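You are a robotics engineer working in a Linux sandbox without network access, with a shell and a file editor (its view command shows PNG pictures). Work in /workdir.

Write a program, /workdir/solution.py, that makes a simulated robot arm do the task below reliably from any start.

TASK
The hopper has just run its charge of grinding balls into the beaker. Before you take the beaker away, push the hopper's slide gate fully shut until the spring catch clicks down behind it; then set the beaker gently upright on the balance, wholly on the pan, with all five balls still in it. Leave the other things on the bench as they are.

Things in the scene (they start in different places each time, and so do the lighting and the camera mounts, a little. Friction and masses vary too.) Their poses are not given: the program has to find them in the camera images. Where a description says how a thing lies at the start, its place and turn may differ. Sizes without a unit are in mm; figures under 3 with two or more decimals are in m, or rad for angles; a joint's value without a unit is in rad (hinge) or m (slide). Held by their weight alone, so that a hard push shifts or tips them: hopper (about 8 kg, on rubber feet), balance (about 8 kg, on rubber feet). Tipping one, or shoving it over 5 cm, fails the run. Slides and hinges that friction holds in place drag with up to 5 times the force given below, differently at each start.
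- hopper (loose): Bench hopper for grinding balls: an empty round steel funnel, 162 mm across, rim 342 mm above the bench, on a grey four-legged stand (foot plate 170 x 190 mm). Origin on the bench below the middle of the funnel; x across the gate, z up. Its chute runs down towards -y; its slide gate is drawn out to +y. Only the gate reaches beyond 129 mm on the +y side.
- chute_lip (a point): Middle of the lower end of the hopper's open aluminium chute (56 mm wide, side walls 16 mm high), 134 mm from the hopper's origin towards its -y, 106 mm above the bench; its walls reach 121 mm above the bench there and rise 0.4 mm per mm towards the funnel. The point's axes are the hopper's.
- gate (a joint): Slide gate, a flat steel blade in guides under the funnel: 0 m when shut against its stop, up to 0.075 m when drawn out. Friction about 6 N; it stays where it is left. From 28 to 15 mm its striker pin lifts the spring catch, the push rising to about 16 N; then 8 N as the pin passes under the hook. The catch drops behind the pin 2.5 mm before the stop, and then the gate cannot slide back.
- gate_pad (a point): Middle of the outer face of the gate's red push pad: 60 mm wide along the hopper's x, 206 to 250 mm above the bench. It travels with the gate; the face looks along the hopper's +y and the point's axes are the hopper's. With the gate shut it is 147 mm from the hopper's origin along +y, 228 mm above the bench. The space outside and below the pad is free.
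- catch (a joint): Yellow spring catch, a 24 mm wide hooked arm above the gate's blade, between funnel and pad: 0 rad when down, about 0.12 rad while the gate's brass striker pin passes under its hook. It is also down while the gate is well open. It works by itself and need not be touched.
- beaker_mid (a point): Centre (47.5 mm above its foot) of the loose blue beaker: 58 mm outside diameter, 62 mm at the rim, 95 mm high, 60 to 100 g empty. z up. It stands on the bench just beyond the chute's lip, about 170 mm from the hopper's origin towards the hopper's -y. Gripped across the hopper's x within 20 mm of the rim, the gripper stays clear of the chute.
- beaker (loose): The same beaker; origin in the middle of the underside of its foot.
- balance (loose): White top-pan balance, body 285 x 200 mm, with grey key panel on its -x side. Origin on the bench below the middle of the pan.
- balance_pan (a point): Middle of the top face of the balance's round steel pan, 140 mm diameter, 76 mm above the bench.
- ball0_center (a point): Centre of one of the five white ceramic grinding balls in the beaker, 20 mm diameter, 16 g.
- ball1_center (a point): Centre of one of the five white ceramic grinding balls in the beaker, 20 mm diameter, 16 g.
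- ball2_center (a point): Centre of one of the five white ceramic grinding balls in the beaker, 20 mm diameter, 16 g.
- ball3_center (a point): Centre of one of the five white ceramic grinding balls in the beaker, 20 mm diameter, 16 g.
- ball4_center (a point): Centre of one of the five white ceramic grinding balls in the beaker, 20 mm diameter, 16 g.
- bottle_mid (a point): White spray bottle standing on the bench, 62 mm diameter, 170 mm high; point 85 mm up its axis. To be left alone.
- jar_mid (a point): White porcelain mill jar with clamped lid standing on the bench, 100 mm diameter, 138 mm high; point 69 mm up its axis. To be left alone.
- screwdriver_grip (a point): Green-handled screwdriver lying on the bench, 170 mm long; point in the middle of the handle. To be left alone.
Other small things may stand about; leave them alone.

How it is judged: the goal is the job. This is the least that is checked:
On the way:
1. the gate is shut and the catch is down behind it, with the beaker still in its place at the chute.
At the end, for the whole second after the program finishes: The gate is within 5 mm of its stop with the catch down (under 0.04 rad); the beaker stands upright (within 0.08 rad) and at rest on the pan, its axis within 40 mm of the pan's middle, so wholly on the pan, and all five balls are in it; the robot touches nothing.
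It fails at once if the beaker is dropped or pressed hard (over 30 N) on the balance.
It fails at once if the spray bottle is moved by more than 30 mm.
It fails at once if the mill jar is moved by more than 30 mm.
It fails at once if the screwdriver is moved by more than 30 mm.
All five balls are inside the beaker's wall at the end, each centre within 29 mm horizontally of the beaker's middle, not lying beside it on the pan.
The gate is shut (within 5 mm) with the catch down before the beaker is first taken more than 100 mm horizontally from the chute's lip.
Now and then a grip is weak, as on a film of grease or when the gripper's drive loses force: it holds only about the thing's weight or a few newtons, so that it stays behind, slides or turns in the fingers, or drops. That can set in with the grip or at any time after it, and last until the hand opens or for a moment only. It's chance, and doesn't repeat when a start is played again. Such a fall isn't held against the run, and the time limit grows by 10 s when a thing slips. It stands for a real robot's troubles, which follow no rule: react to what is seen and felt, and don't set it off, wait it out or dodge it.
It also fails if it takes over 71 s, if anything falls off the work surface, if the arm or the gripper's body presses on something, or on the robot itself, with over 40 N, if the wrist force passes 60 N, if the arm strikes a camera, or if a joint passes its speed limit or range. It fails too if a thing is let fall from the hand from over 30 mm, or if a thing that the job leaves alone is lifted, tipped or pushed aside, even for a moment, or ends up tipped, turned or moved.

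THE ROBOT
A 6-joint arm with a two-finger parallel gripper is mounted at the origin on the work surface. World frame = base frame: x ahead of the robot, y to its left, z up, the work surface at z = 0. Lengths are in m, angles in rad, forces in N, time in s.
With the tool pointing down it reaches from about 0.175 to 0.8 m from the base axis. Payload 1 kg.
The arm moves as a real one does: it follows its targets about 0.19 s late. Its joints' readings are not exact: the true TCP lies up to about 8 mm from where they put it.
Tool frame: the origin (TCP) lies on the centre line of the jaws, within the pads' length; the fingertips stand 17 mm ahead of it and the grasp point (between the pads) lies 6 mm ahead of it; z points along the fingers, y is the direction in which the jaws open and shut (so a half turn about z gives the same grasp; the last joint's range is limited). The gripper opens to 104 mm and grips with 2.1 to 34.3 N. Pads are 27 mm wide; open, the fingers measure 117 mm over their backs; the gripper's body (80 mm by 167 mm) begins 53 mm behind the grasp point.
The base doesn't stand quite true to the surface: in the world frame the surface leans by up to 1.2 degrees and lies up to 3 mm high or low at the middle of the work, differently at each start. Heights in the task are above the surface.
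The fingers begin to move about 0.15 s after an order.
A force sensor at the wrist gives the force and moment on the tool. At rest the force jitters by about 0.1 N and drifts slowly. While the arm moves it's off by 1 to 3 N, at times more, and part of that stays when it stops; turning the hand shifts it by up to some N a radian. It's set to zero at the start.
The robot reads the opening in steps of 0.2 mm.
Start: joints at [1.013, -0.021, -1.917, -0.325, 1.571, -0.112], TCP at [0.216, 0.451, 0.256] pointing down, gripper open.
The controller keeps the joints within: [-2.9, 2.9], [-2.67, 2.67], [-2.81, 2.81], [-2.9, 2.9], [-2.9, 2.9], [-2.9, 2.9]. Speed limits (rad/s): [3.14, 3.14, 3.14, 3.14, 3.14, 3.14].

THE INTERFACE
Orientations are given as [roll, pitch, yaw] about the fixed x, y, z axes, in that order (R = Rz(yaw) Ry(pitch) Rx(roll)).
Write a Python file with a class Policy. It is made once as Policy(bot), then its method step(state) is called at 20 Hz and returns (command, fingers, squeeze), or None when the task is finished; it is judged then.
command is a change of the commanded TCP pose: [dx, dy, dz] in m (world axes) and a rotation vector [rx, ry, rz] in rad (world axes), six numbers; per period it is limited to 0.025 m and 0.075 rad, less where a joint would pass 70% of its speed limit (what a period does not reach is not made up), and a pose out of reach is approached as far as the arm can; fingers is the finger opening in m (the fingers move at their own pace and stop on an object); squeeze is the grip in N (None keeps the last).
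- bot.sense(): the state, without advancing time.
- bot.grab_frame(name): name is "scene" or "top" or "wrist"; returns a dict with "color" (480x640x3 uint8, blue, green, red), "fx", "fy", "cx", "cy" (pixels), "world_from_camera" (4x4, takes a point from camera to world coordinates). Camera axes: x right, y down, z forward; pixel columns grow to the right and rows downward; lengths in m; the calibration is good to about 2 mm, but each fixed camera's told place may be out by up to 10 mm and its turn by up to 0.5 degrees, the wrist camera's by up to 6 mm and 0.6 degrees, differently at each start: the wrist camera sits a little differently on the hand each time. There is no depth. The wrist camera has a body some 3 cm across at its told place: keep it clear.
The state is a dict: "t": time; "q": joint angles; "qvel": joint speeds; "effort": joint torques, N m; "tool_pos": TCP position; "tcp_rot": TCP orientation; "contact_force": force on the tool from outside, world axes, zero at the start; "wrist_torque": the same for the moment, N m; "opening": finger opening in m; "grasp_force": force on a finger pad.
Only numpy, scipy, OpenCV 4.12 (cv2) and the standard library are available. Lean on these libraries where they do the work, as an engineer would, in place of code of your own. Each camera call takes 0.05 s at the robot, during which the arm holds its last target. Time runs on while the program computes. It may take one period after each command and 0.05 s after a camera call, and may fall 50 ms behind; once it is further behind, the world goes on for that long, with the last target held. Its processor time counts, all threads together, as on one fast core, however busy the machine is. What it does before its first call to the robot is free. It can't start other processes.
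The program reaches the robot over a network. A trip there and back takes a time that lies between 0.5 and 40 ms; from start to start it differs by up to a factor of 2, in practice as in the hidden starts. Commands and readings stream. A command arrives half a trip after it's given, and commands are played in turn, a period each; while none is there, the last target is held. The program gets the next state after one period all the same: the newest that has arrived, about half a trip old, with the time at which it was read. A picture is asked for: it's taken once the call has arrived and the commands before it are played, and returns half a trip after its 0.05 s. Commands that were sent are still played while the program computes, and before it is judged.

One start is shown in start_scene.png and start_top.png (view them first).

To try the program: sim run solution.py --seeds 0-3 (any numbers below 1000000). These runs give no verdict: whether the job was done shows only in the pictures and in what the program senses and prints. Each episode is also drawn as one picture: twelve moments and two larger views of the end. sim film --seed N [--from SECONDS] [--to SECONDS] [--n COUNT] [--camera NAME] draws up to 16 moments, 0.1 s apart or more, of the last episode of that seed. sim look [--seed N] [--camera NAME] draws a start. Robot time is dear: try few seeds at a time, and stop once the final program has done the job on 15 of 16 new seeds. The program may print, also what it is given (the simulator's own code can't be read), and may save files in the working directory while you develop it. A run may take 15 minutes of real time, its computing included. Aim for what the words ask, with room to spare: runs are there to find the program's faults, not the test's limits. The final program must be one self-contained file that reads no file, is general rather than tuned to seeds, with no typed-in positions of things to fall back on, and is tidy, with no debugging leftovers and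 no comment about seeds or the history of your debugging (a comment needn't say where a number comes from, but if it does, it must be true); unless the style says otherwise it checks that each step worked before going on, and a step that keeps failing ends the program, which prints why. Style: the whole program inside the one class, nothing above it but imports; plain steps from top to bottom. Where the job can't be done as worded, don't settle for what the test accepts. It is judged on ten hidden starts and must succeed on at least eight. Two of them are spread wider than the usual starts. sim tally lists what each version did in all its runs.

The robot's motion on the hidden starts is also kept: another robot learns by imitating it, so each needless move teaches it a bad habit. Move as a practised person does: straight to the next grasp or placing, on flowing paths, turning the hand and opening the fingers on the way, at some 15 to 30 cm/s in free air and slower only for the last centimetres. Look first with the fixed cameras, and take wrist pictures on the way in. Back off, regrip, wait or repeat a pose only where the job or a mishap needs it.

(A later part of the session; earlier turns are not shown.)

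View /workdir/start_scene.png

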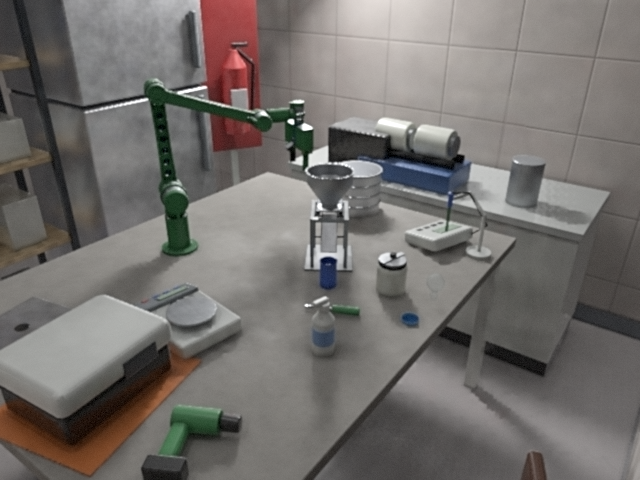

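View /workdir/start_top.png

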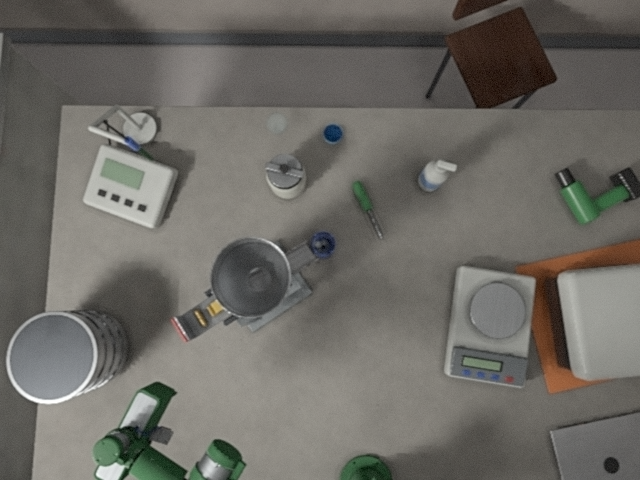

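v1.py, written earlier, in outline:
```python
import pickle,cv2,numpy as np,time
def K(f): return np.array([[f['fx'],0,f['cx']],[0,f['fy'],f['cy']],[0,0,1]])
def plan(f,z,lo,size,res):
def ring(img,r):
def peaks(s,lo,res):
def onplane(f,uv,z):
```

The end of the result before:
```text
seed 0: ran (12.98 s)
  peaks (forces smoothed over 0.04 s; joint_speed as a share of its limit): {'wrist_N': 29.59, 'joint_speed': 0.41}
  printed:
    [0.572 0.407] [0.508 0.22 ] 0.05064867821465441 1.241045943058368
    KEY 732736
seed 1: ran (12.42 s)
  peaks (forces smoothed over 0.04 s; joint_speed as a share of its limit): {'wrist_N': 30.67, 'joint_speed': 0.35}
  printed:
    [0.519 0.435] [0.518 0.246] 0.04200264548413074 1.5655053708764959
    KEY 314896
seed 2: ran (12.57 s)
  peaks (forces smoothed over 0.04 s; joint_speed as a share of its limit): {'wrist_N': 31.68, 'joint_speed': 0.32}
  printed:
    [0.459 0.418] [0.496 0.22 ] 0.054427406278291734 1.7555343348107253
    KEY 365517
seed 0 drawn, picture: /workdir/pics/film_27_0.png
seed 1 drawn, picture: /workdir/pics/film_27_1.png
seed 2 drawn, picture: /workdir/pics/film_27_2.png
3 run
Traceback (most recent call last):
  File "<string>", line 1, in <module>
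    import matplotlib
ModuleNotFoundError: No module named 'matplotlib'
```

```bash
cd /workdir; cat > an.py <<'E'
import pickle,cv2,numpy as np,sys
np.set_printoptions(precision=1,suppress=True,linewidth=200)
for s in (0,1,2):
    log,pics=pickle.load(open(f'd/r{s}.pkl','rb'))
    _,pad,fu,o=[p for p in pics if p[0]=='geo'][0]
    print('seed',s)
    for i,(tag,st,p) in enumerate(log):
        if tag=='push' and (i%2==0): print(tag,'%.2f cmd %.1f act %.1f z %.1f F %.1f Fz %.1f tilt %.3f'%(st['t'],(p[:2]-fu)@o*1e3,(st['tool_pos'][:2]-fu)@o*1e3,st['tool_pos'][2]*1e3,st['contact_force'][:2]@o,st['contact_force'][2],st['tcp_rot'][1]))
        elif s==0 and i%6==0: print(tag,'%.2f'%st['t'],p[:3]*1e3,(st['tool_pos']-p[:3])*1e3,st['contact_force'],st['opening'],round(st['grasp_force'],1))
    ims=[p[2]['color'] for p in pics if p[0]!='geo'][2:]
    ims+=[ims[0]*0]*(-len(ims)%3)
    cv2.imwrite(f'd/w{s}.png',np.vstack([np.hstack(ims[i:i+3]) for i in range(0,len(ims),3)]))
E
python3 an.py
```

View /workdir/d/w0.png

View /workdir/pics/film_27_0.png

```text
seed 0
app 0.00 [215.3 450.3 253.1] [-2.  -0.3 -0.2] [0. 0. 0.] 0.10374 0.0
app 0.42 [266.7 459.  259. ] [-42.3  -6.5  -2.8] [-1.5 -0.1 -0.1] 0.07488 0.0
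app 0.72 [340.5 470.  266.8] [-57.6  -7.1  -3.3] [-1.2 -0.7 -0.2] 0.00234 0.0
app 1.02 [414.7 478.3 273.2] [-58.6  -4.9  -2.1] [ 0.7  0.2 -0.6] 0.000468 0.0
app 1.32 [489.5 482.1 277.1] [-58.8  -0.9   0.3] [-1.7 -0.  -1.1] 0.000468 0.0
app 1.68 [563.4 473.7 272.6] [-51.4   7.9   7.8] [-0.9 -0.1 -1. ] 0.000468 0.0
app 2.11 [585.4 446.3 242. ] [-6.5 18.6 24.7] [-0.3  0.2 -0.7] 0.000468 0.0
app 2.41 [585.  444.8 238. ] [4. 1. 4.] [-0.1 -0.2 -1.5] 0.000468 0.0
app 2.71 [585.  444.8 238. ] [1.5 2.5 2.8] [-0.5  0.  -1.2] 0.000468 0.0
push 2.87 cmd 234.6 act 240.5 z 240.8 F -0.5 Fz -0.9 tilt 0.300
push 2.97 cmd 231.6 act 239.8 z 240.7 F 0.1 Fz -0.6 tilt 0.300
push 3.07 cmd 228.6 act 237.7 z 240.7 F 0.1 Fz -0.9 tilt 0.300
push 3.17 cmd 225.6 act 234.8 z 240.7 F -0.3 Fz -1.4 tilt 0.300
push 3.27 cmd 222.6 act 231.8 z 240.8 F -0.0 Fz -0.7 tilt 0.300
push 3.37 cmd 219.6 act 228.7 z 240.8 F -0.7 Fz -0.9 tilt 0.300
push 3.47 cmd 216.6 act 225.7 z 240.8 F -0.0 Fz -1.1 tilt 0.300
push 3.57 cmd 213.6 act 222.7 z 240.8 F -0.5 Fz -1.0 tilt 0.300
push 3.67 cmd 210.6 act 219.7 z 240.8 F -0.2 Fz -1.2 tilt 0.300
push 3.77 cmd 207.6 act 216.7 z 240.8 F -0.2 Fz -0.9 tilt 0.300
push 3.87 cmd 204.6 act 213.7 z 240.7 F -0.0 Fz -1.2 tilt 0.300
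push 3.97 cmd 201.6 act 210.7 z 240.7 F -0.2 Fz -1.2 tilt 0.300
push 4.07 cmd 198.6 act 209.1 z 241.0 F 5.4 Fz -2.0 tilt 0.295
push 4.17 cmd 195.6 act 208.6 z 241.3 F 10.7 Fz -4.4 tilt 0.287
push 4.27 cmd 192.6 act 206.5 z 241.4 F 11.9 Fz -4.4 tilt 0.285
push 4.37 cmd 189.6 act 203.6 z 241.4 F 12.1 Fz -4.9 tilt 0.285
push 4.47 cmd 186.6 act 200.6 z 241.3 F 12.4 Fz -5.1 tilt 0.285
push 4.57 cmd 183.6 act 197.7 z 241.3 F 12.3 Fz -4.9 tilt 0.285
push 4.67 cmd 180.6 act 194.7 z 241.3 F 11.6 Fz -5.1 tilt 0.285
push 4.77 cmd 177.6 act 191.7 z 241.3 F 11.5 Fz -4.8 tilt 0.285
push 4.87 cmd 174.6 act 188.7 z 241.2 F 11.9 Fz -4.7 tilt 0.285
push 4.97 cmd 171.6 act 185.8 z 241.2 F 12.3 Fz -5.0 tilt 0.285
push 5.07 cmd 168.6 act 183.7 z 241.3 F 14.8 Fz -6.3 tilt 0.282
push 5.17 cmd 165.6 act 181.0 z 241.3 F 14.7 Fz -6.5 tilt 0.281
push 5.27 cmd 162.6 act 178.2 z 241.3 F 15.9 Fz -6.2 tilt 0.280
push 5.37 cmd 159.6 act 175.5 z 241.4 F 17.1 Fz -6.5 tilt 0.279
push 5.47 cmd 156.6 act 172.2 z 241.2 F 14.8 Fz -6.0 tilt 0.281
push 5.57 cmd 153.6 act 168.4 z 241.1 F 13.6 Fz -5.7 tilt 0.283
push 5.67 cmd 150.6 act 165.3 z 241.1 F 13.3 Fz -5.1 tilt 0.284
push 5.77 cmd 147.6 act 160.6 z 240.8 F 7.0 Fz -3.5 tilt 0.290
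push 5.87 cmd 144.6 act 158.8 z 241.0 F 11.9 Fz -5.3 tilt 0.285
push 5.97 cmd 141.6 act 157.3 z 241.3 F 17.7 Fz -6.8 tilt 0.280
push 6.07 cmd 138.6 act 156.6 z 241.8 F 22.8 Fz -7.1 tilt 0.273
push 6.17 cmd 135.6 act 154.7 z 243.5 F 22.7 Fz -5.0 tilt 0.270
push 6.27 cmd 132.6 act 152.7 z 245.2 F 23.7 Fz -3.8 tilt 0.266
push 6.37 cmd 129.6 act 150.8 z 246.9 F 25.1 Fz -2.1 tilt 0.262
push 6.47 cmd 126.6 act 148.9 z 248.5 F 26.1 Fz -0.4 tilt 0.258
push 6.57 cmd 123.6 act 147.1 z 249.6 F 27.0 Fz 0.5 tilt 0.254
push 6.67 cmd 120.6 act 145.4 z 250.7 F 28.5 Fz 1.9 tilt 0.250
push 6.77 cmd 119.1 act 143.6 z 251.8 F 28.5 Fz 2.4 tilt 0.247
push 6.87 cmd 119.1 act 141.8 z 253.1 F 28.5 Fz 3.3 tilt 0.244
push 6.97 cmd 119.1 act 140.6 z 253.9 F 28.5 Fz 3.5 tilt 0.243
over 7.45 [556.  360.1 245.5] [-5.8 -5.3  7.3] [11.3 24.5  1.7] 0.000468 13.5
over 7.82 [569.4 399.5 302.3] [ -4.7 -23.2 -40.5] [-0.   0.6 -1.5] 0.000468 0.0
over 8.12 [562.2 378.5 372.4] [  9.   18.6 -50.8] [-0.3  0.7 -0.4] 0.000468 0.0
over 8.42 [543.2 323.  410.6] [ 18.   45.2 -28. ] [ 0.7 -0.8 -0.8] 0.000468 0.0
over 8.72 [520.3 255.9 419.6] [22.1 53.7 -3.8] [ 2.7 -2.4  0.9] 0.000468 0.0
over 9.02 [496.3 185.7 419.8] [22.8 55.8  3.6] [ 2.5 -3.1  0. ] 0.000468 0.0
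over 9.32 [473.4 119.  412.3] [21.3 52.7 10.4] [ 2.6 -4.4 -1.5] 0.000468 0.0
over 9.62 [455.1  65.3 378.4] [17.6 40.1 32.4] [ 3.6 -5.3  0.3] 0.000468 0.0
over 9.92 [448.   44.7 307.7] [ 8.5 13.6 59.6] [ 0.2 -5.4 -1.9] 0.000468 0.0
over 10.28 [448.6  46.4 232.8] [ 2.1 -3.8 56.4] [-0.9 -6.9 -0.4] 0.000468 0.0
over 10.71 [451.6  55.3 163.7] [ 0.7 -6.2 43.5] [-0.3 -7.2 -0.7] 0.000468 0.0
over 11.01 [453.   59.2 140. ] [ 1.5 -3.5 20.4] [-0.7 -6.6 -1. ] 0.000468 0.0
over 11.31 [453.   59.2 140. ] [ 2.4 -0.   4.5] [-1.  -6.6 -0.9] 0.000468 0.0
seed 1
push 2.49 cmd 227.5 act 230.8 z 239.8 F 1.5 Fz 0.3 tilt 0.300
push 2.66 cmd 224.5 act 230.0 z 239.6 F 1.4 Fz 0.5 tilt 0.300
push 2.76 cmd 221.5 act 228.3 z 239.6 F 1.4 Fz 0.8 tilt 0.300
push 2.86 cmd 218.5 act 225.7 z 239.6 F 1.7 Fz -0.2 tilt 0.300
push 2.96 cmd 215.5 act 222.8 z 239.6 F 1.3 Fz 0.4 tilt 0.300
push 3.06 cmd 212.5 act 219.8 z 239.6 F 1.1 Fz 0.1 tilt 0.300
push 3.16 cmd 209.5 act 216.8 z 239.6 F 1.3 Fz 0.2 tilt 0.300
push 3.26 cmd 206.5 act 213.8 z 239.6 F 1.7 Fz 0.1 tilt 0.300
push 3.36 cmd 203.5 act 210.8 z 239.6 F 1.6 Fz 0.1 tilt 0.300
push 3.46 cmd 200.5 act 207.8 z 239.6 F 1.3 Fz 0.6 tilt 0.300
push 3.56 cmd 197.5 act 204.8 z 239.6 F 1.4 Fz -0.1 tilt 0.300
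push 3.66 cmd 194.5 act 201.8 z 239.6 F 1.4 Fz -0.2 tilt 0.300
push 3.76 cmd 191.5 act 198.8 z 239.6 F 1.5 Fz -0.2 tilt 0.300
push 3.86 cmd 188.5 act 196.3 z 239.7 F 3.8 Fz -0.1 tilt 0.298
push 3.96 cmd 185.5 act 195.8 z 240.0 F 9.6 Fz -2.5 tilt 0.291
push 4.06 cmd 182.5 act 195.4 z 240.3 F 13.9 Fz -3.6 tilt 0.284
push 4.16 cmd 179.5 act 193.2 z 240.3 F 13.7 Fz -3.5 tilt 0.283
push 4.26 cmd 176.5 act 190.4 z 240.3 F 13.2 Fz -3.7 tilt 0.283
push 4.36 cmd 173.5 act 187.5 z 240.3 F 13.7 Fz -3.2 tilt 0.282
push 4.46 cmd 170.5 act 184.5 z 240.3 F 13.5 Fz -3.5 tilt 0.282
push 4.56 cmd 167.5 act 181.6 z 240.3 F 13.7 Fz -3.4 tilt 0.282
push 4.66 cmd 164.5 act 179.4 z 240.5 F 16.3 Fz -4.7 tilt 0.279
push 4.76 cmd 161.5 act 177.1 z 240.5 F 16.7 Fz -4.7 tilt 0.278
push 4.86 cmd 158.5 act 174.5 z 240.6 F 17.8 Fz -4.7 tilt 0.277
push 4.96 cmd 155.5 act 171.9 z 240.6 F 17.8 Fz -5.2 tilt 0.276
push 5.06 cmd 152.5 act 169.4 z 240.7 F 19.2 Fz -5.2 tilt 0.275
push 5.16 cmd 149.5 act 165.9 z 240.6 F 16.0 Fz -4.6 tilt 0.277
push 5.26 cmd 146.5 act 161.9 z 240.4 F 16.1 Fz -4.9 tilt 0.279
push 5.36 cmd 143.5 act 158.6 z 240.4 F 13.8 Fz -4.0 tilt 0.280
push 5.46 cmd 140.5 act 154.4 z 240.3 F 13.5 Fz -3.8 tilt 0.283
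push 5.56 cmd 137.5 act 151.9 z 240.4 F 13.5 Fz -3.5 tilt 0.282
push 5.66 cmd 134.5 act 151.3 z 240.7 F 19.8 Fz -5.5 tilt 0.274
push 5.76 cmd 131.5 act 150.9 z 241.1 F 24.1 Fz -6.2 tilt 0.268
push 5.86 cmd 128.5 act 149.4 z 242.4 F 24.5 Fz -4.2 tilt 0.265
push 5.96 cmd 125.5 act 147.6 z 244.0 F 25.9 Fz -2.9 tilt 0.261
push 6.06 cmd 122.5 act 145.8 z 245.6 F 26.7 Fz -0.7 tilt 0.258
push 6.16 cmd 119.5 act 144.2 z 246.9 F 28.3 Fz 0.2 tilt 0.254
push 6.26 cmd 119.5 act 142.6 z 248.1 F 29.7 Fz 2.2 tilt 0.250
push 6.36 cmd 119.5 act 141.2 z 249.3 F 29.8 Fz 3.0 tilt 0.248
push 6.46 cmd 119.5 act 140.5 z 249.8 F 30.0 Fz 3.3 tilt 0.247
seed 2
push 2.22 cmd 239.9 act 243.8 z 241.5 F 0.7 Fz 0.2 tilt 0.300
push 2.38 cmd 236.9 act 244.0 z 241.5 F 0.6 Fz 0.2 tilt 0.300
push 2.48 cmd 233.9 act 242.5 z 241.5 F 0.6 Fz 0.1 tilt 0.300
push 2.58 cmd 230.9 act 239.7 z 241.5 F 0.8 Fz 0.3 tilt 0.300
push 2.68 cmd 227.9 act 236.6 z 241.5 F 0.8 Fz 0.1 tilt 0.300
push 2.78 cmd 224.9 act 233.5 z 241.5 F 0.9 Fz -0.4 tilt 0.300
push 2.88 cmd 221.9 act 230.5 z 241.5 F 1.1 Fz 0.0 tilt 0.300
push 2.98 cmd 218.9 act 227.5 z 241.5 F 0.5 Fz 0.2 tilt 0.300
push 3.08 cmd 215.9 act 224.5 z 241.5 F 0.7 Fz 0.3 tilt 0.300
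push 3.18 cmd 212.9 act 221.5 z 241.5 F 0.5 Fz 0.4 tilt 0.300
push 3.28 cmd 209.9 act 218.5 z 241.5 F 0.5 Fz -0.0 tilt 0.300
push 3.38 cmd 206.9 act 217.3 z 241.7 F 5.2 Fz -0.8 tilt 0.294
push 3.48 cmd 203.9 act 216.8 z 242.0 F 9.9 Fz -2.6 tilt 0.288
push 3.58 cmd 200.9 act 216.5 z 242.2 F 13.2 Fz -3.9 tilt 0.281
push 3.68 cmd 197.9 act 214.1 z 242.2 F 12.4 Fz -3.5 tilt 0.281
push 3.78 cmd 194.9 act 211.3 z 242.2 F 13.4 Fz -3.7 tilt 0.280
push 3.88 cmd 191.9 act 208.4 z 242.1 F 13.3 Fz -3.6 tilt 0.279
push 3.98 cmd 188.9 act 205.4 z 242.1 F 13.3 Fz -4.1 tilt 0.279
push 4.08 cmd 185.9 act 202.5 z 242.1 F 12.5 Fz -4.2 tilt 0.279
push 4.18 cmd 182.9 act 199.5 z 242.0 F 13.3 Fz -3.9 tilt 0.279
push 4.28 cmd 179.9 act 196.5 z 242.0 F 13.2 Fz -4.0 tilt 0.279
push 4.38 cmd 176.9 act 193.5 z 242.0 F 13.0 Fz -4.2 tilt 0.279
push 4.48 cmd 173.9 act 191.5 z 242.1 F 16.2 Fz -4.7 tilt 0.276
push 4.58 cmd 170.9 act 189.3 z 242.1 F 16.3 Fz -5.0 tilt 0.275
push 4.68 cmd 167.9 act 186.7 z 242.1 F 16.5 Fz -5.1 tilt 0.274
push 4.78 cmd 164.9 act 184.2 z 242.2 F 17.5 Fz -5.8 tilt 0.273
push 4.88 cmd 161.9 act 181.7 z 242.2 F 17.9 Fz -5.8 tilt 0.271
push 4.98 cmd 158.9 act 178.4 z 242.0 F 15.9 Fz -7.0 tilt 0.273
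push 5.08 cmd 155.9 act 174.1 z 241.9 F 14.8 Fz -5.7 tilt 0.276
push 5.18 cmd 152.9 act 170.5 z 241.8 F 13.0 Fz -5.6 tilt 0.278
push 5.28 cmd 149.9 act 166.4 z 241.7 F 13.3 Fz -4.6 tilt 0.280
push 5.38 cmd 146.9 act 164.0 z 241.7 F 14.8 Fz -5.2 tilt 0.278
push 5.48 cmd 143.9 act 163.6 z 242.1 F 19.3 Fz -6.2 tilt 0.270
push 5.58 cmd 140.9 act 163.2 z 242.3 F 22.9 Fz -6.0 tilt 0.264
push 5.68 cmd 137.9 act 161.9 z 243.4 F 23.1 Fz -4.5 tilt 0.261
push 5.78 cmd 134.9 act 160.2 z 244.8 F 24.7 Fz -2.3 tilt 0.257
push 5.88 cmd 131.9 act 158.6 z 246.2 F 25.3 Fz -1.0 tilt 0.254
push 5.98 cmd 128.9 act 157.0 z 247.6 F 27.3 Fz 0.6 tilt 0.250
push 6.08 cmd 125.9 act 155.3 z 248.9 F 28.3 Fz 2.2 tilt 0.247
push 6.18 cmd 122.9 act 153.7 z 250.3 F 30.1 Fz 4.0 tilt 0.243
push 6.28 cmd 119.9 act 152.2 z 251.6 F 29.3 Fz 4.2 tilt 0.238
push 6.38 cmd 119.9 act 151.2 z 252.5 F 29.5 Fz 4.0 tilt 0.229
push 6.48 cmd 119.9 act 150.4 z 253.2 F 30.2 Fz 5.4 tilt 0.219
push 6.58 cmd 119.9 act 150.3 z 253.0 F 28.8 Fz 4.9 tilt 0.213
```

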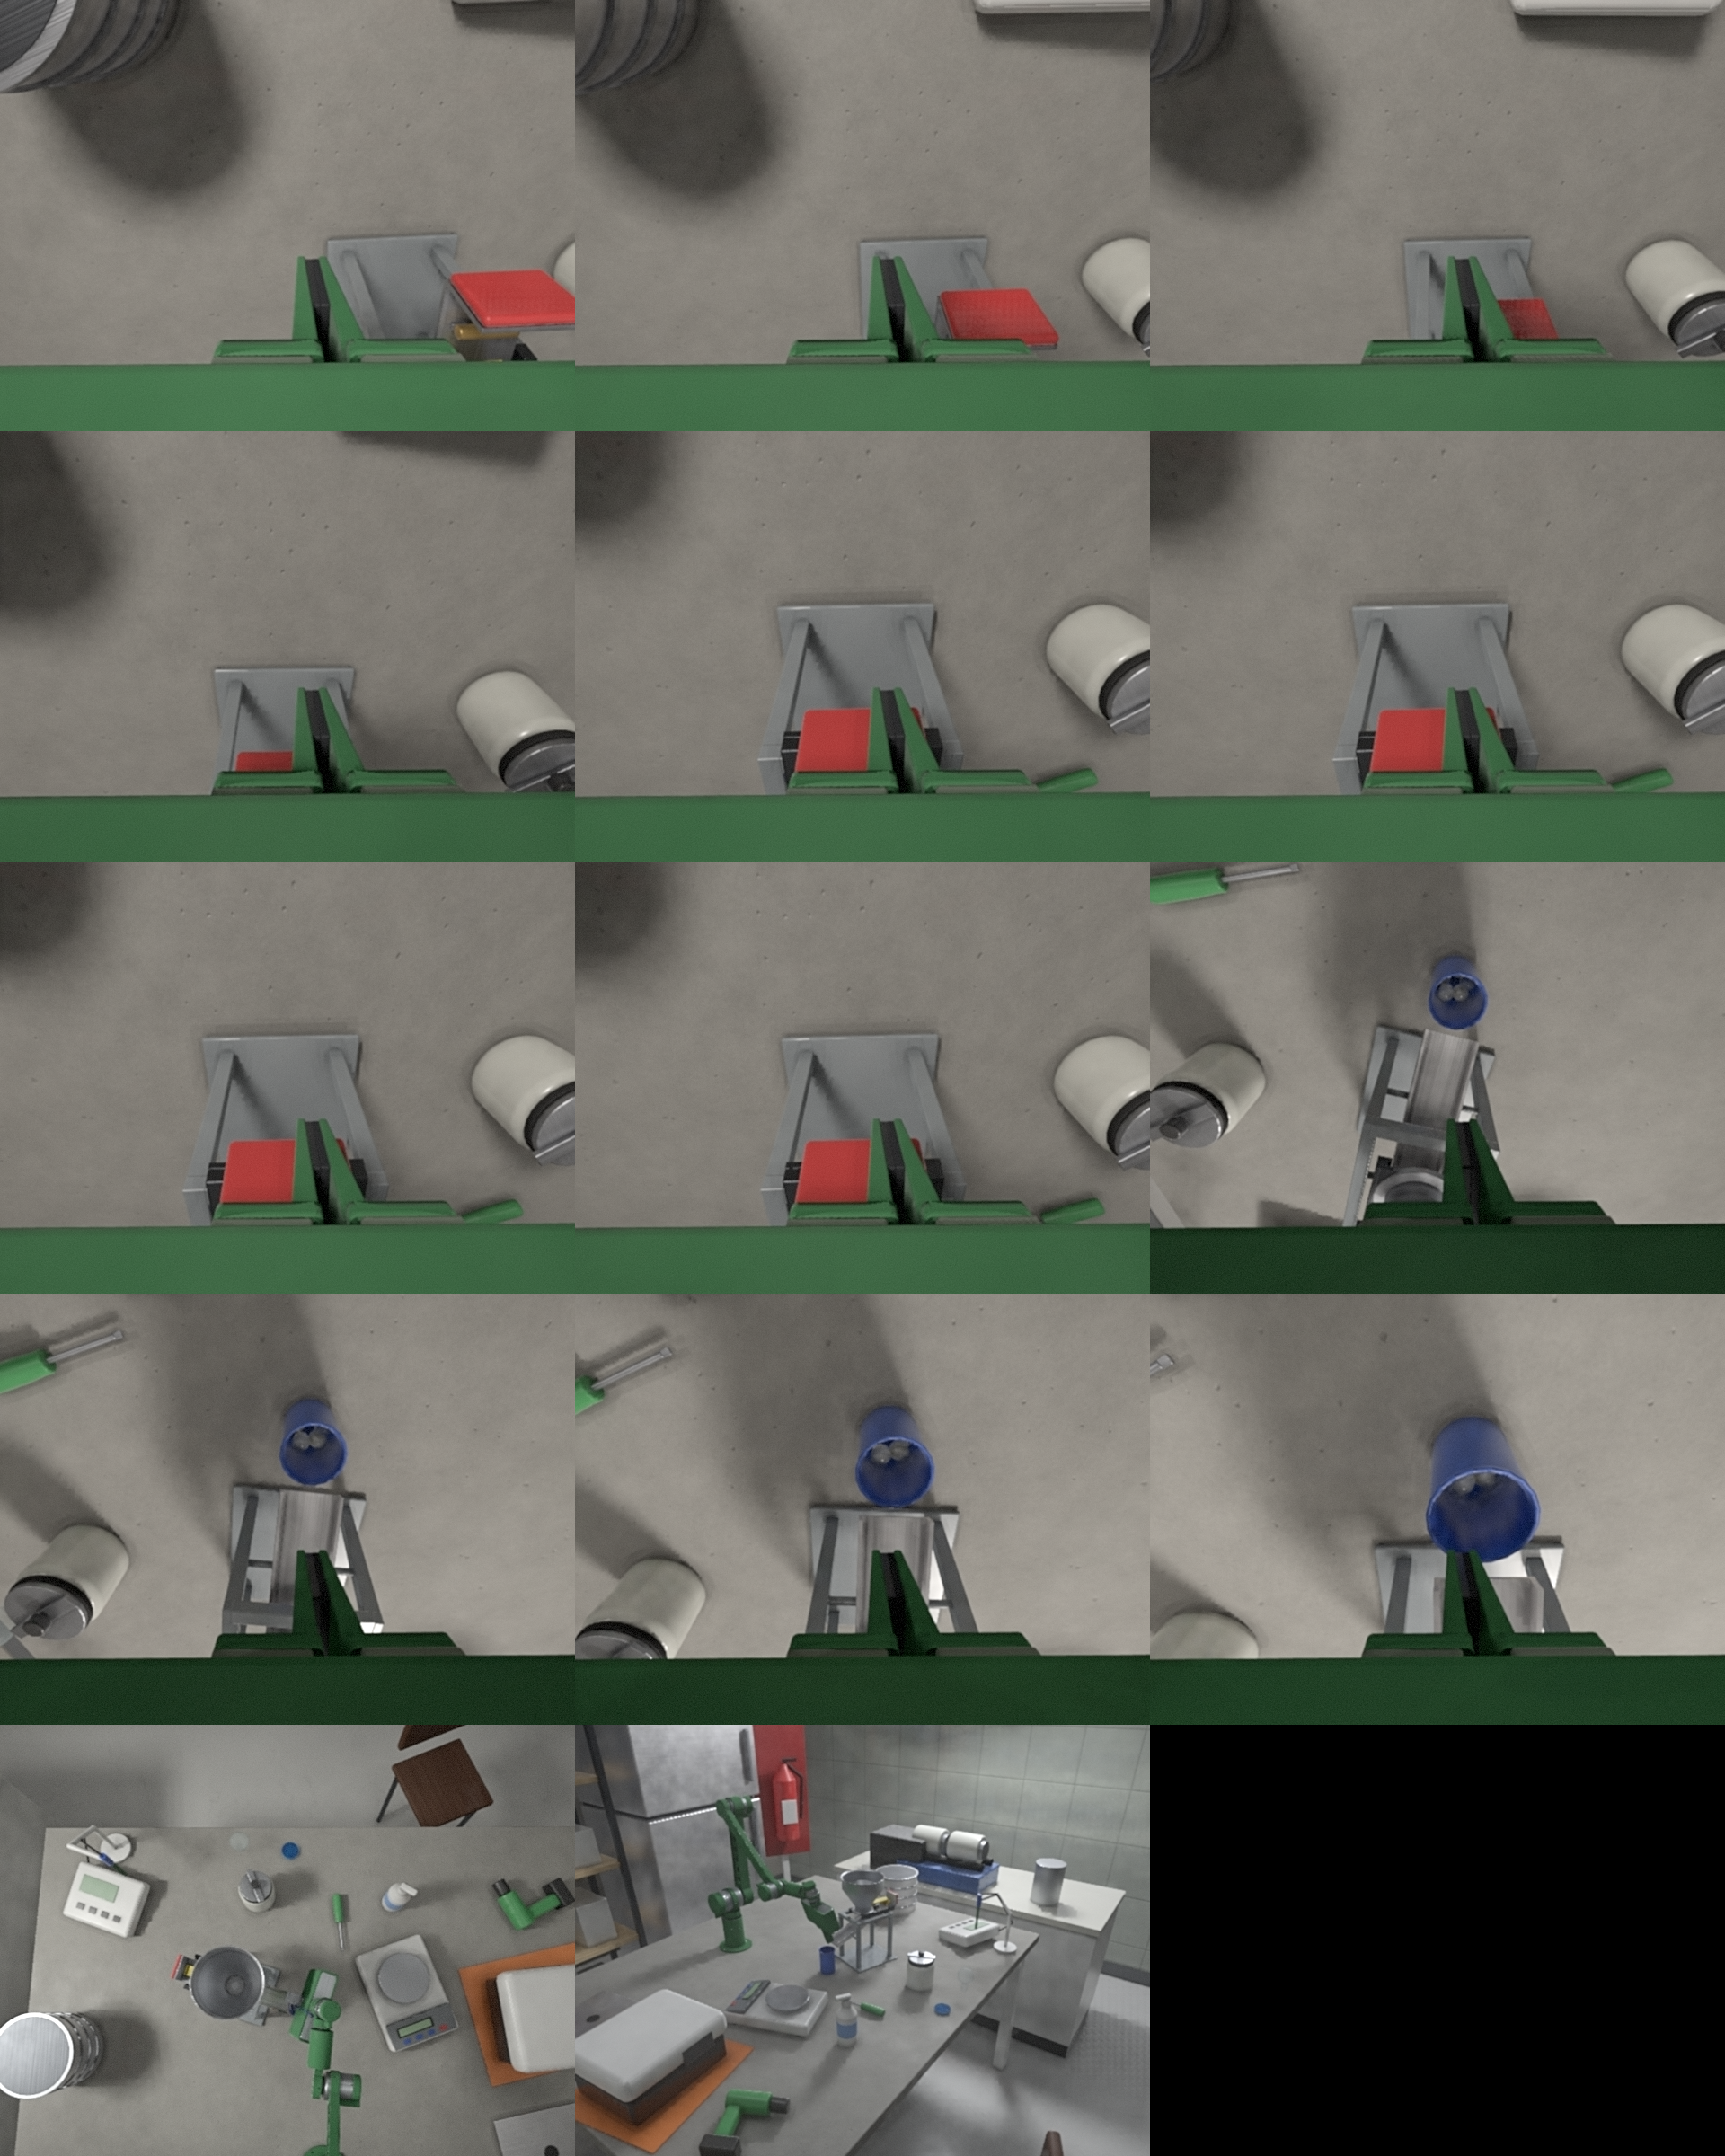

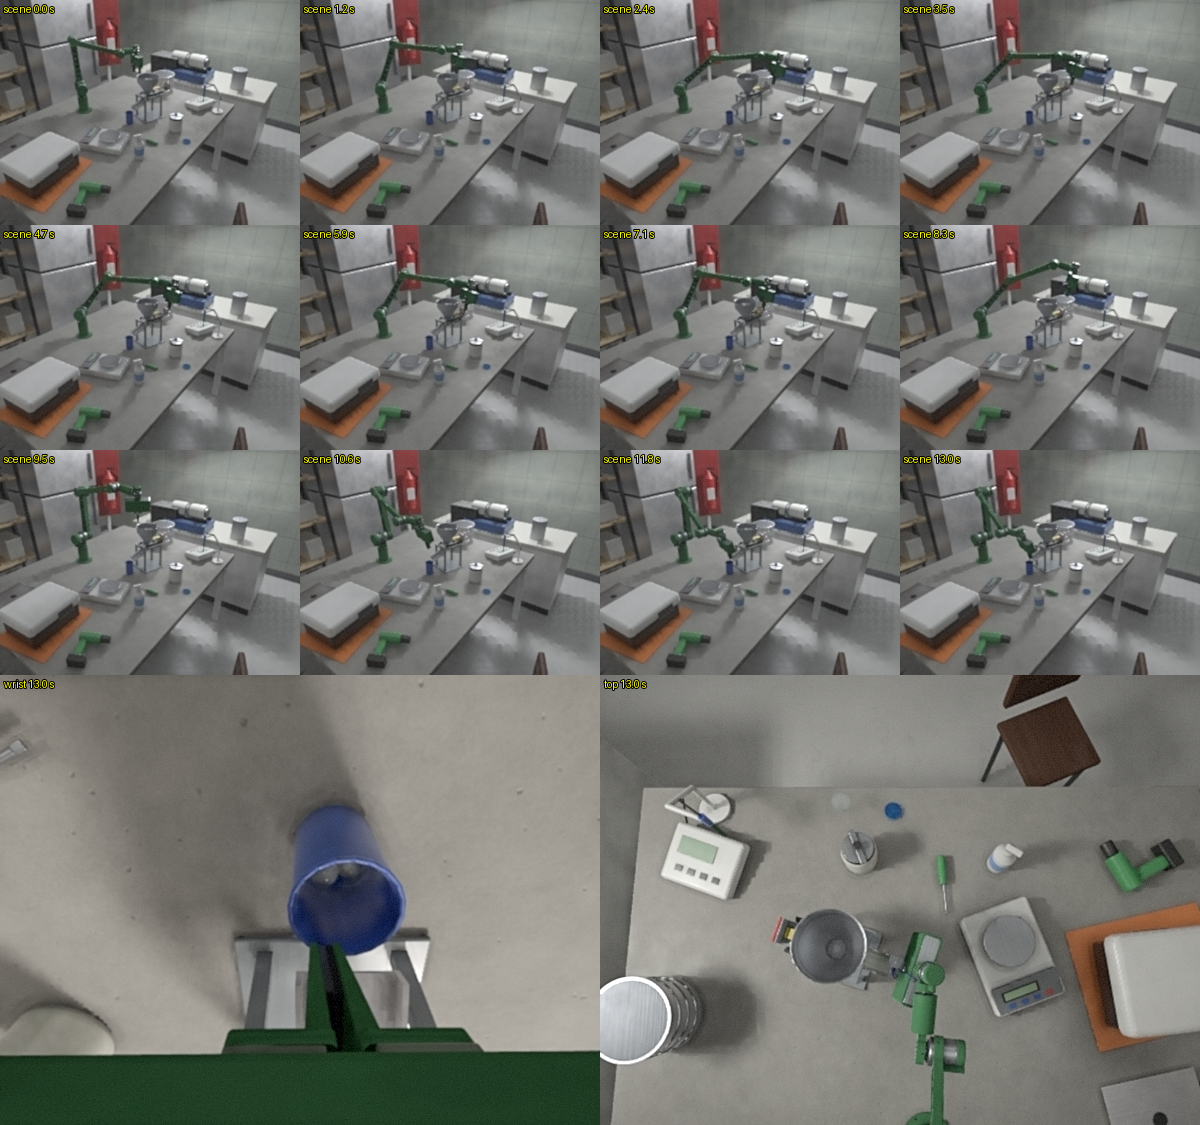

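```bash
cd /workdir; cat > v2.py <<'E'
from v1 import *
from scipy.optimize import least_squares
from scipy.spatial import ConvexHull
from scipy.spatial.transform import Rotation as R
def proj(f,p):
    T=f['world_from_camera'];c=(p-T[:3,3])@T[:3,:3]@K(f).T;return c[:,:2]/c[:,2:]
def masks(f):
    b,g,r=cv2.split(cv2.GaussianBlur(f['color'],(0,0),.8).astype(np.float32)+8)
    return dict(red=(r>1.5*g)&(g-b<.3*(r-g)),blue=(b>1.3*g)&(b>1.3*r),green=(g>1.25*r)&(g>1.15*b))
def fit(f,col,model,guess,sig):
    m=masks(f);c=np.vstack([c for c in cv2.findContours(m[col].astype(np.uint8),0,1)[0] if cv2.contourArea(c)>80])[:,0]
    hand=cv2.dilate(m['green'].astype(np.uint8),np.ones((11,11)))
    c=c[(hand[c[:,1],c[:,0]]==0)&(c[:,0]<637)]
    def res(x):
        e=ConvexHull(proj(f,model+guess+x)).equations
        return np.r_[(c@e[:,:2].T+e[:,2]).max(1),x/sig]
    r=least_squares(res,np.zeros(3),loss='soft_l1',x_scale=.01,ftol=1e-3)
    return np.r_[(guess+r.x)*1000,np.median(abs(r.fun)),len(c)]
a=np.linspace(0,2*np.pi,32,endpoint=False)
BK=np.vstack([np.c_[r*np.cos(a),r*np.sin(a),z+0*a] for r,z in((.029,0),(.031,.095))])
PAD=np.array([[x,y,z] for x in(0,-.004) for y in (-.03,.03) for z in(-.022,.022)])
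np.set_printoptions(precision=1)
Q=[];X=[]
for s in range(3):
    log,pics=pickle.load(open(f'd/r{s}.pkl','rb'))
    _,pad,fu,o=pics[2];print(s,pad*1e3,(fu-.17*o)*1e3)
    for p in pics[3:7]: print('  pad',fit(p[2],'red',R.from_euler('z',np.arctan2(o[1],o[0])).apply(PAD),np.r_[pad,.228],.01))
    for p in pics[11:15]: t=time.time();print('  bk',fit(p[2],'blue',BK,np.r_[fu-.17*o,0],.01),p[2]['world_from_camera'][:3,3]*1e3,round(time.time()-t,3))
    for _,st,_ in log: Q.append(st['q']);X.append(np.r_[st['tool_pos'],R.from_euler('xyz',st['tcp_rot']).as_matrix()[:,2]])
Q=np.array(Q);X=np.array(X)
def fk(p):
    w=X[:,:3]-p[0]*X[:,3:];a=Q[:,1];b=a-Q[:,2];c=b+Q[:,3]
    return np.r_[np.hypot(w[:,0],w[:,1])-(p[1]+p[3]*np.sin(a+p[6])+p[4]*np.sin(b+p[7])+p[5]*np.sin(c+p[8])),w[:,2]-(p[2]+p[3]*np.cos(a+p[6])+p[4]*np.cos(b+p[7])+p[5]*np.cos(c+p[8]))]
r=least_squares(fk,[.2,0,.2,.4,.4,.1,0,0,0]);print(r.x*1e3,abs(r.fun).max())
ims=[]
for i in range(24):
    f=pickle.load(open(f'd/s{i}.pkl','rb'))[0]['wrist']
    ims.append(cv2.resize(np.hstack([f['color'][265:345,175:245],f['color'][265:345,450:520]]),None,fx=3,fy=3))
cv2.imwrite('d/z.png',np.vstack([np.hstack(ims[i:i+4]) for i in range(0,24,4)]))
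E
python3 v2.py
```

View /workdir/d/z.png

```text
0 [572. 407.] [453.   59.2]
  pad [562.2 398.6 227.9   0.3 289. ]
  pad [562.3 395.9 225.9   0.4 225. ]
  pad [561.  402.  232.5   0.4  85. ]
  pad [565.1 404.  235.8   0.   70. ]
  bk [439.2  79.3 -39.3   1.  202. ] [456.5 -55.4 435.4] 0.043
  bk [441.5  76.6 -27.4   0.9 241. ] [438.4 -59.1 383.1] 0.044
  bk [442.2  76.2 -21.9   1.4 291. ] [431.3 -53.9 333. ] 0.048
  bk [441.9  73.2 -12.6   2.  384. ] [430.2 -40.1 247.2] 0.049
1 [519. 435.] [517.1  76. ]
  pad [522.9 414.8 216.9   0.4 254. ]
  pad [522.5 413.  215.9   0.7 224. ]
  pad [514.8 428.4 232.5   0.3  95. ]
  pad [519.2 416.2 221.5   0.3  56. ]
  bk [509.4  86.8 -52.    1.9 186. ] [556.5 -34.  433.8] 0.045
  bk [513.5  84.3 -37.8   1.8 213. ] [540.3 -43.2 382. ] 0.05
  bk [514.7  85.  -33.2   2.4 256. ] [531.9 -42.4 332.2] 0.052
  bk [515.4  80.2 -17.6   3.1 439. ] [527.1 -26.2 246.1] 0.044
2 [459. 418.] [527.2  52.9]
  pad [452.9 403.4 220.6   0.3 226. ]
  pad [454.4 399.4 216.7   0.4 170. ]
  pad [447.7 411.4 229.7   0.2  64. ]
  pad [450.8 414.7 231.9   0.1  83. ]
  bk [502.   72.  -44.4   1.1 200. ] [585.9 -47.2 435.2] 0.049
  bk [506.2  71.7 -33.2   1.1 236. ] [571.8 -59.  383.3] 0.038
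  bk [508.5  70.3 -24.9   1.1 278. ] [563.6 -57.3 334.1] 0.029
  bk [510.2  68.4 -17.1   1.5 349. ] [556.4 -45.4 248. ] 0.037
[191.7   4.1 210.6 351.4 362.3 159.3   1.4   0.5  -7.4] 0.0002772229207337884
```

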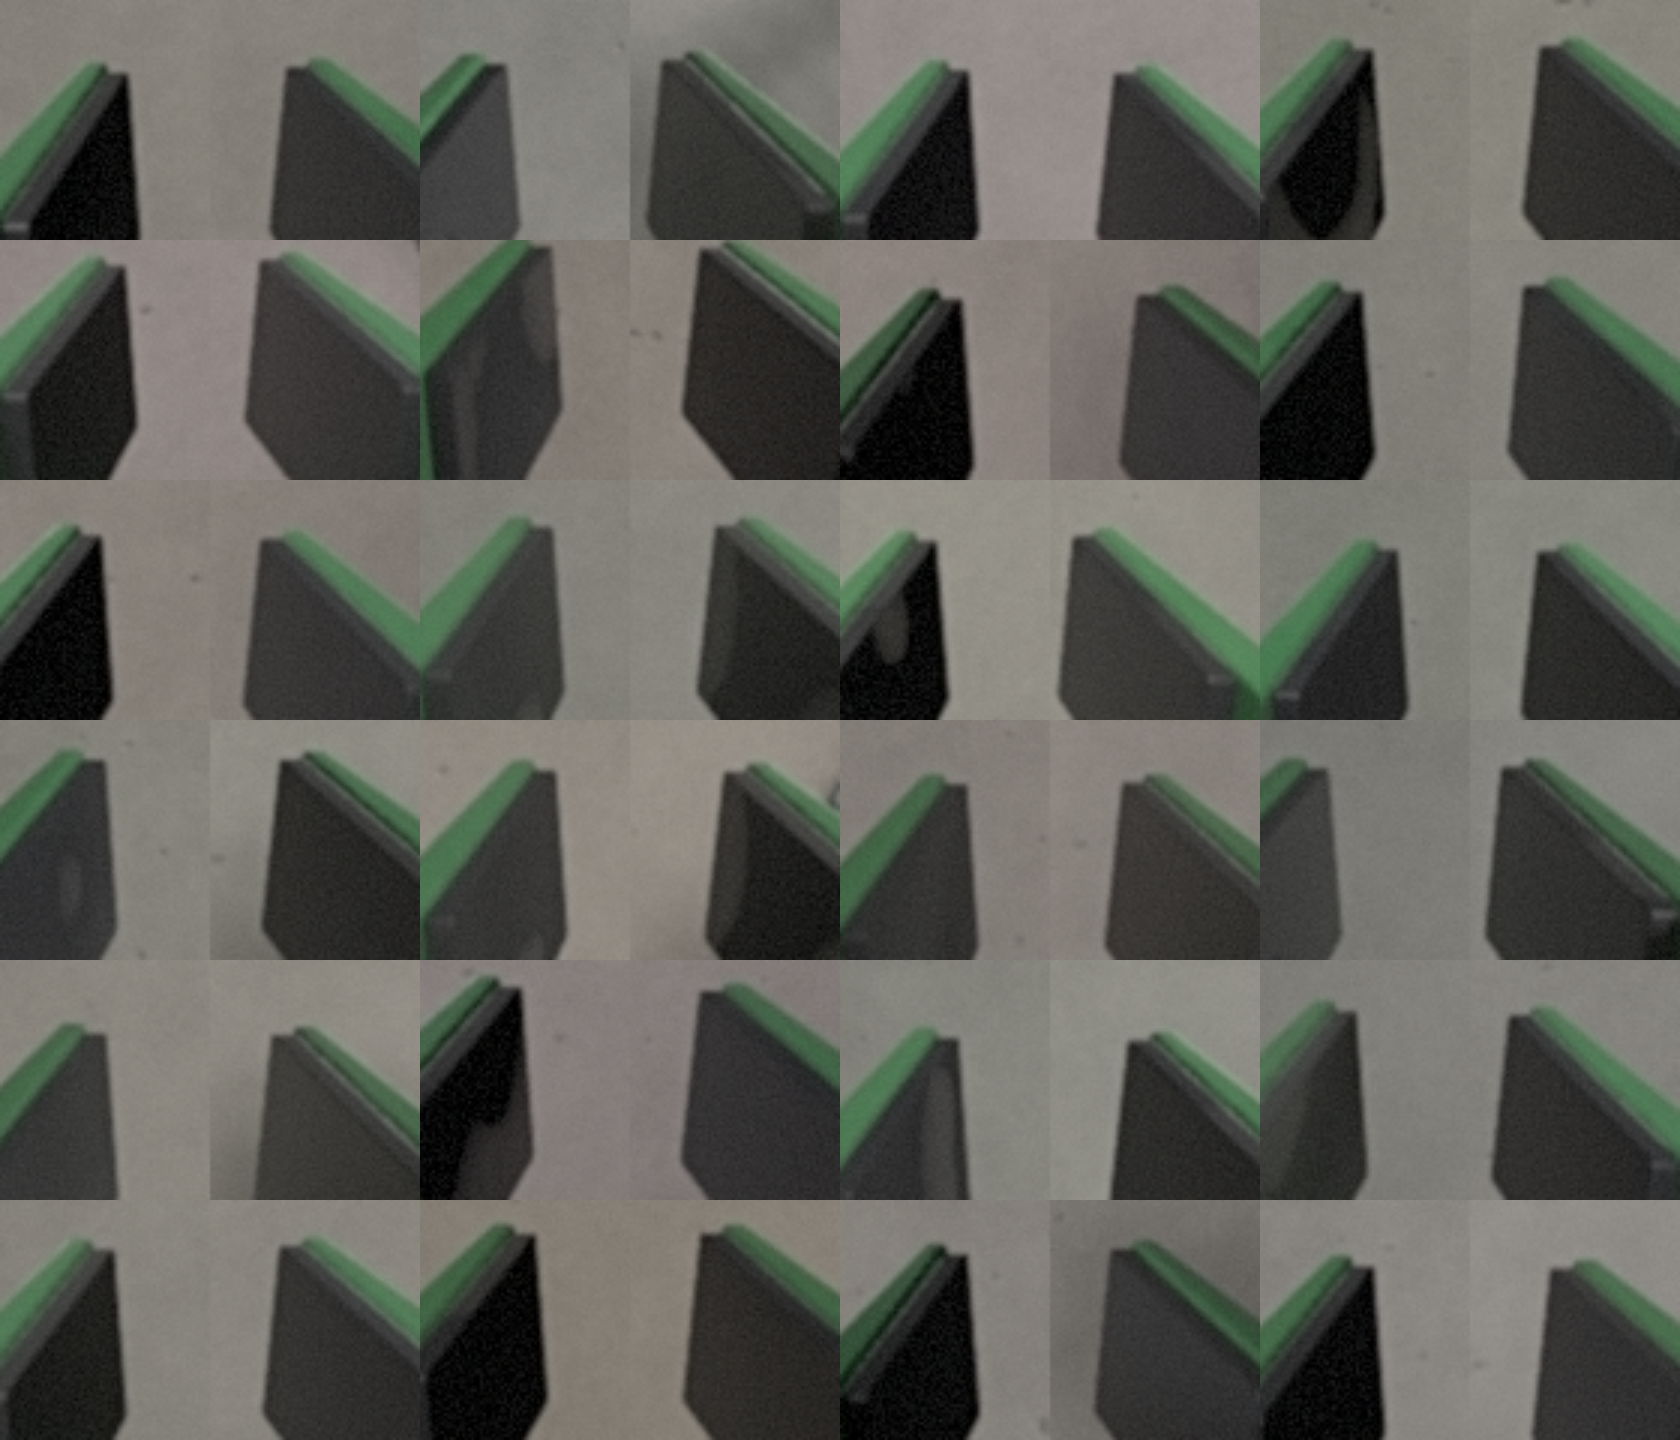

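```bash
cd /workdir; cat > v3.py <<'E'
import pickle,cv2,numpy as np
rows=[]
for s in range(3):
    log,pics=pickle.load(open(f'd/r{s}.pkl','rb'))
    im=pics[14][2]['color'][110:310,260:460]
    b,g,r=cv2.split(cv2.GaussianBlur(im,(0,0),.8).astype(np.float32)+8)
    q=b/((g+r)/2)
    G=lambda a:cv2.cvtColor(np.clip(a,0,255).astype(np.uint8),cv2.COLOR_GRAY2BGR)
    rows.append(cv2.resize(np.hstack([im,G((q-.8)*200),G((q>1.3)*120+(q>1.12)*120)]),None,fx=2.5,fy=2.5))
cv2.imwrite('d/z.png',np.vstack(rows))
E
python3 v3.py
```

View /workdir/d/z.png

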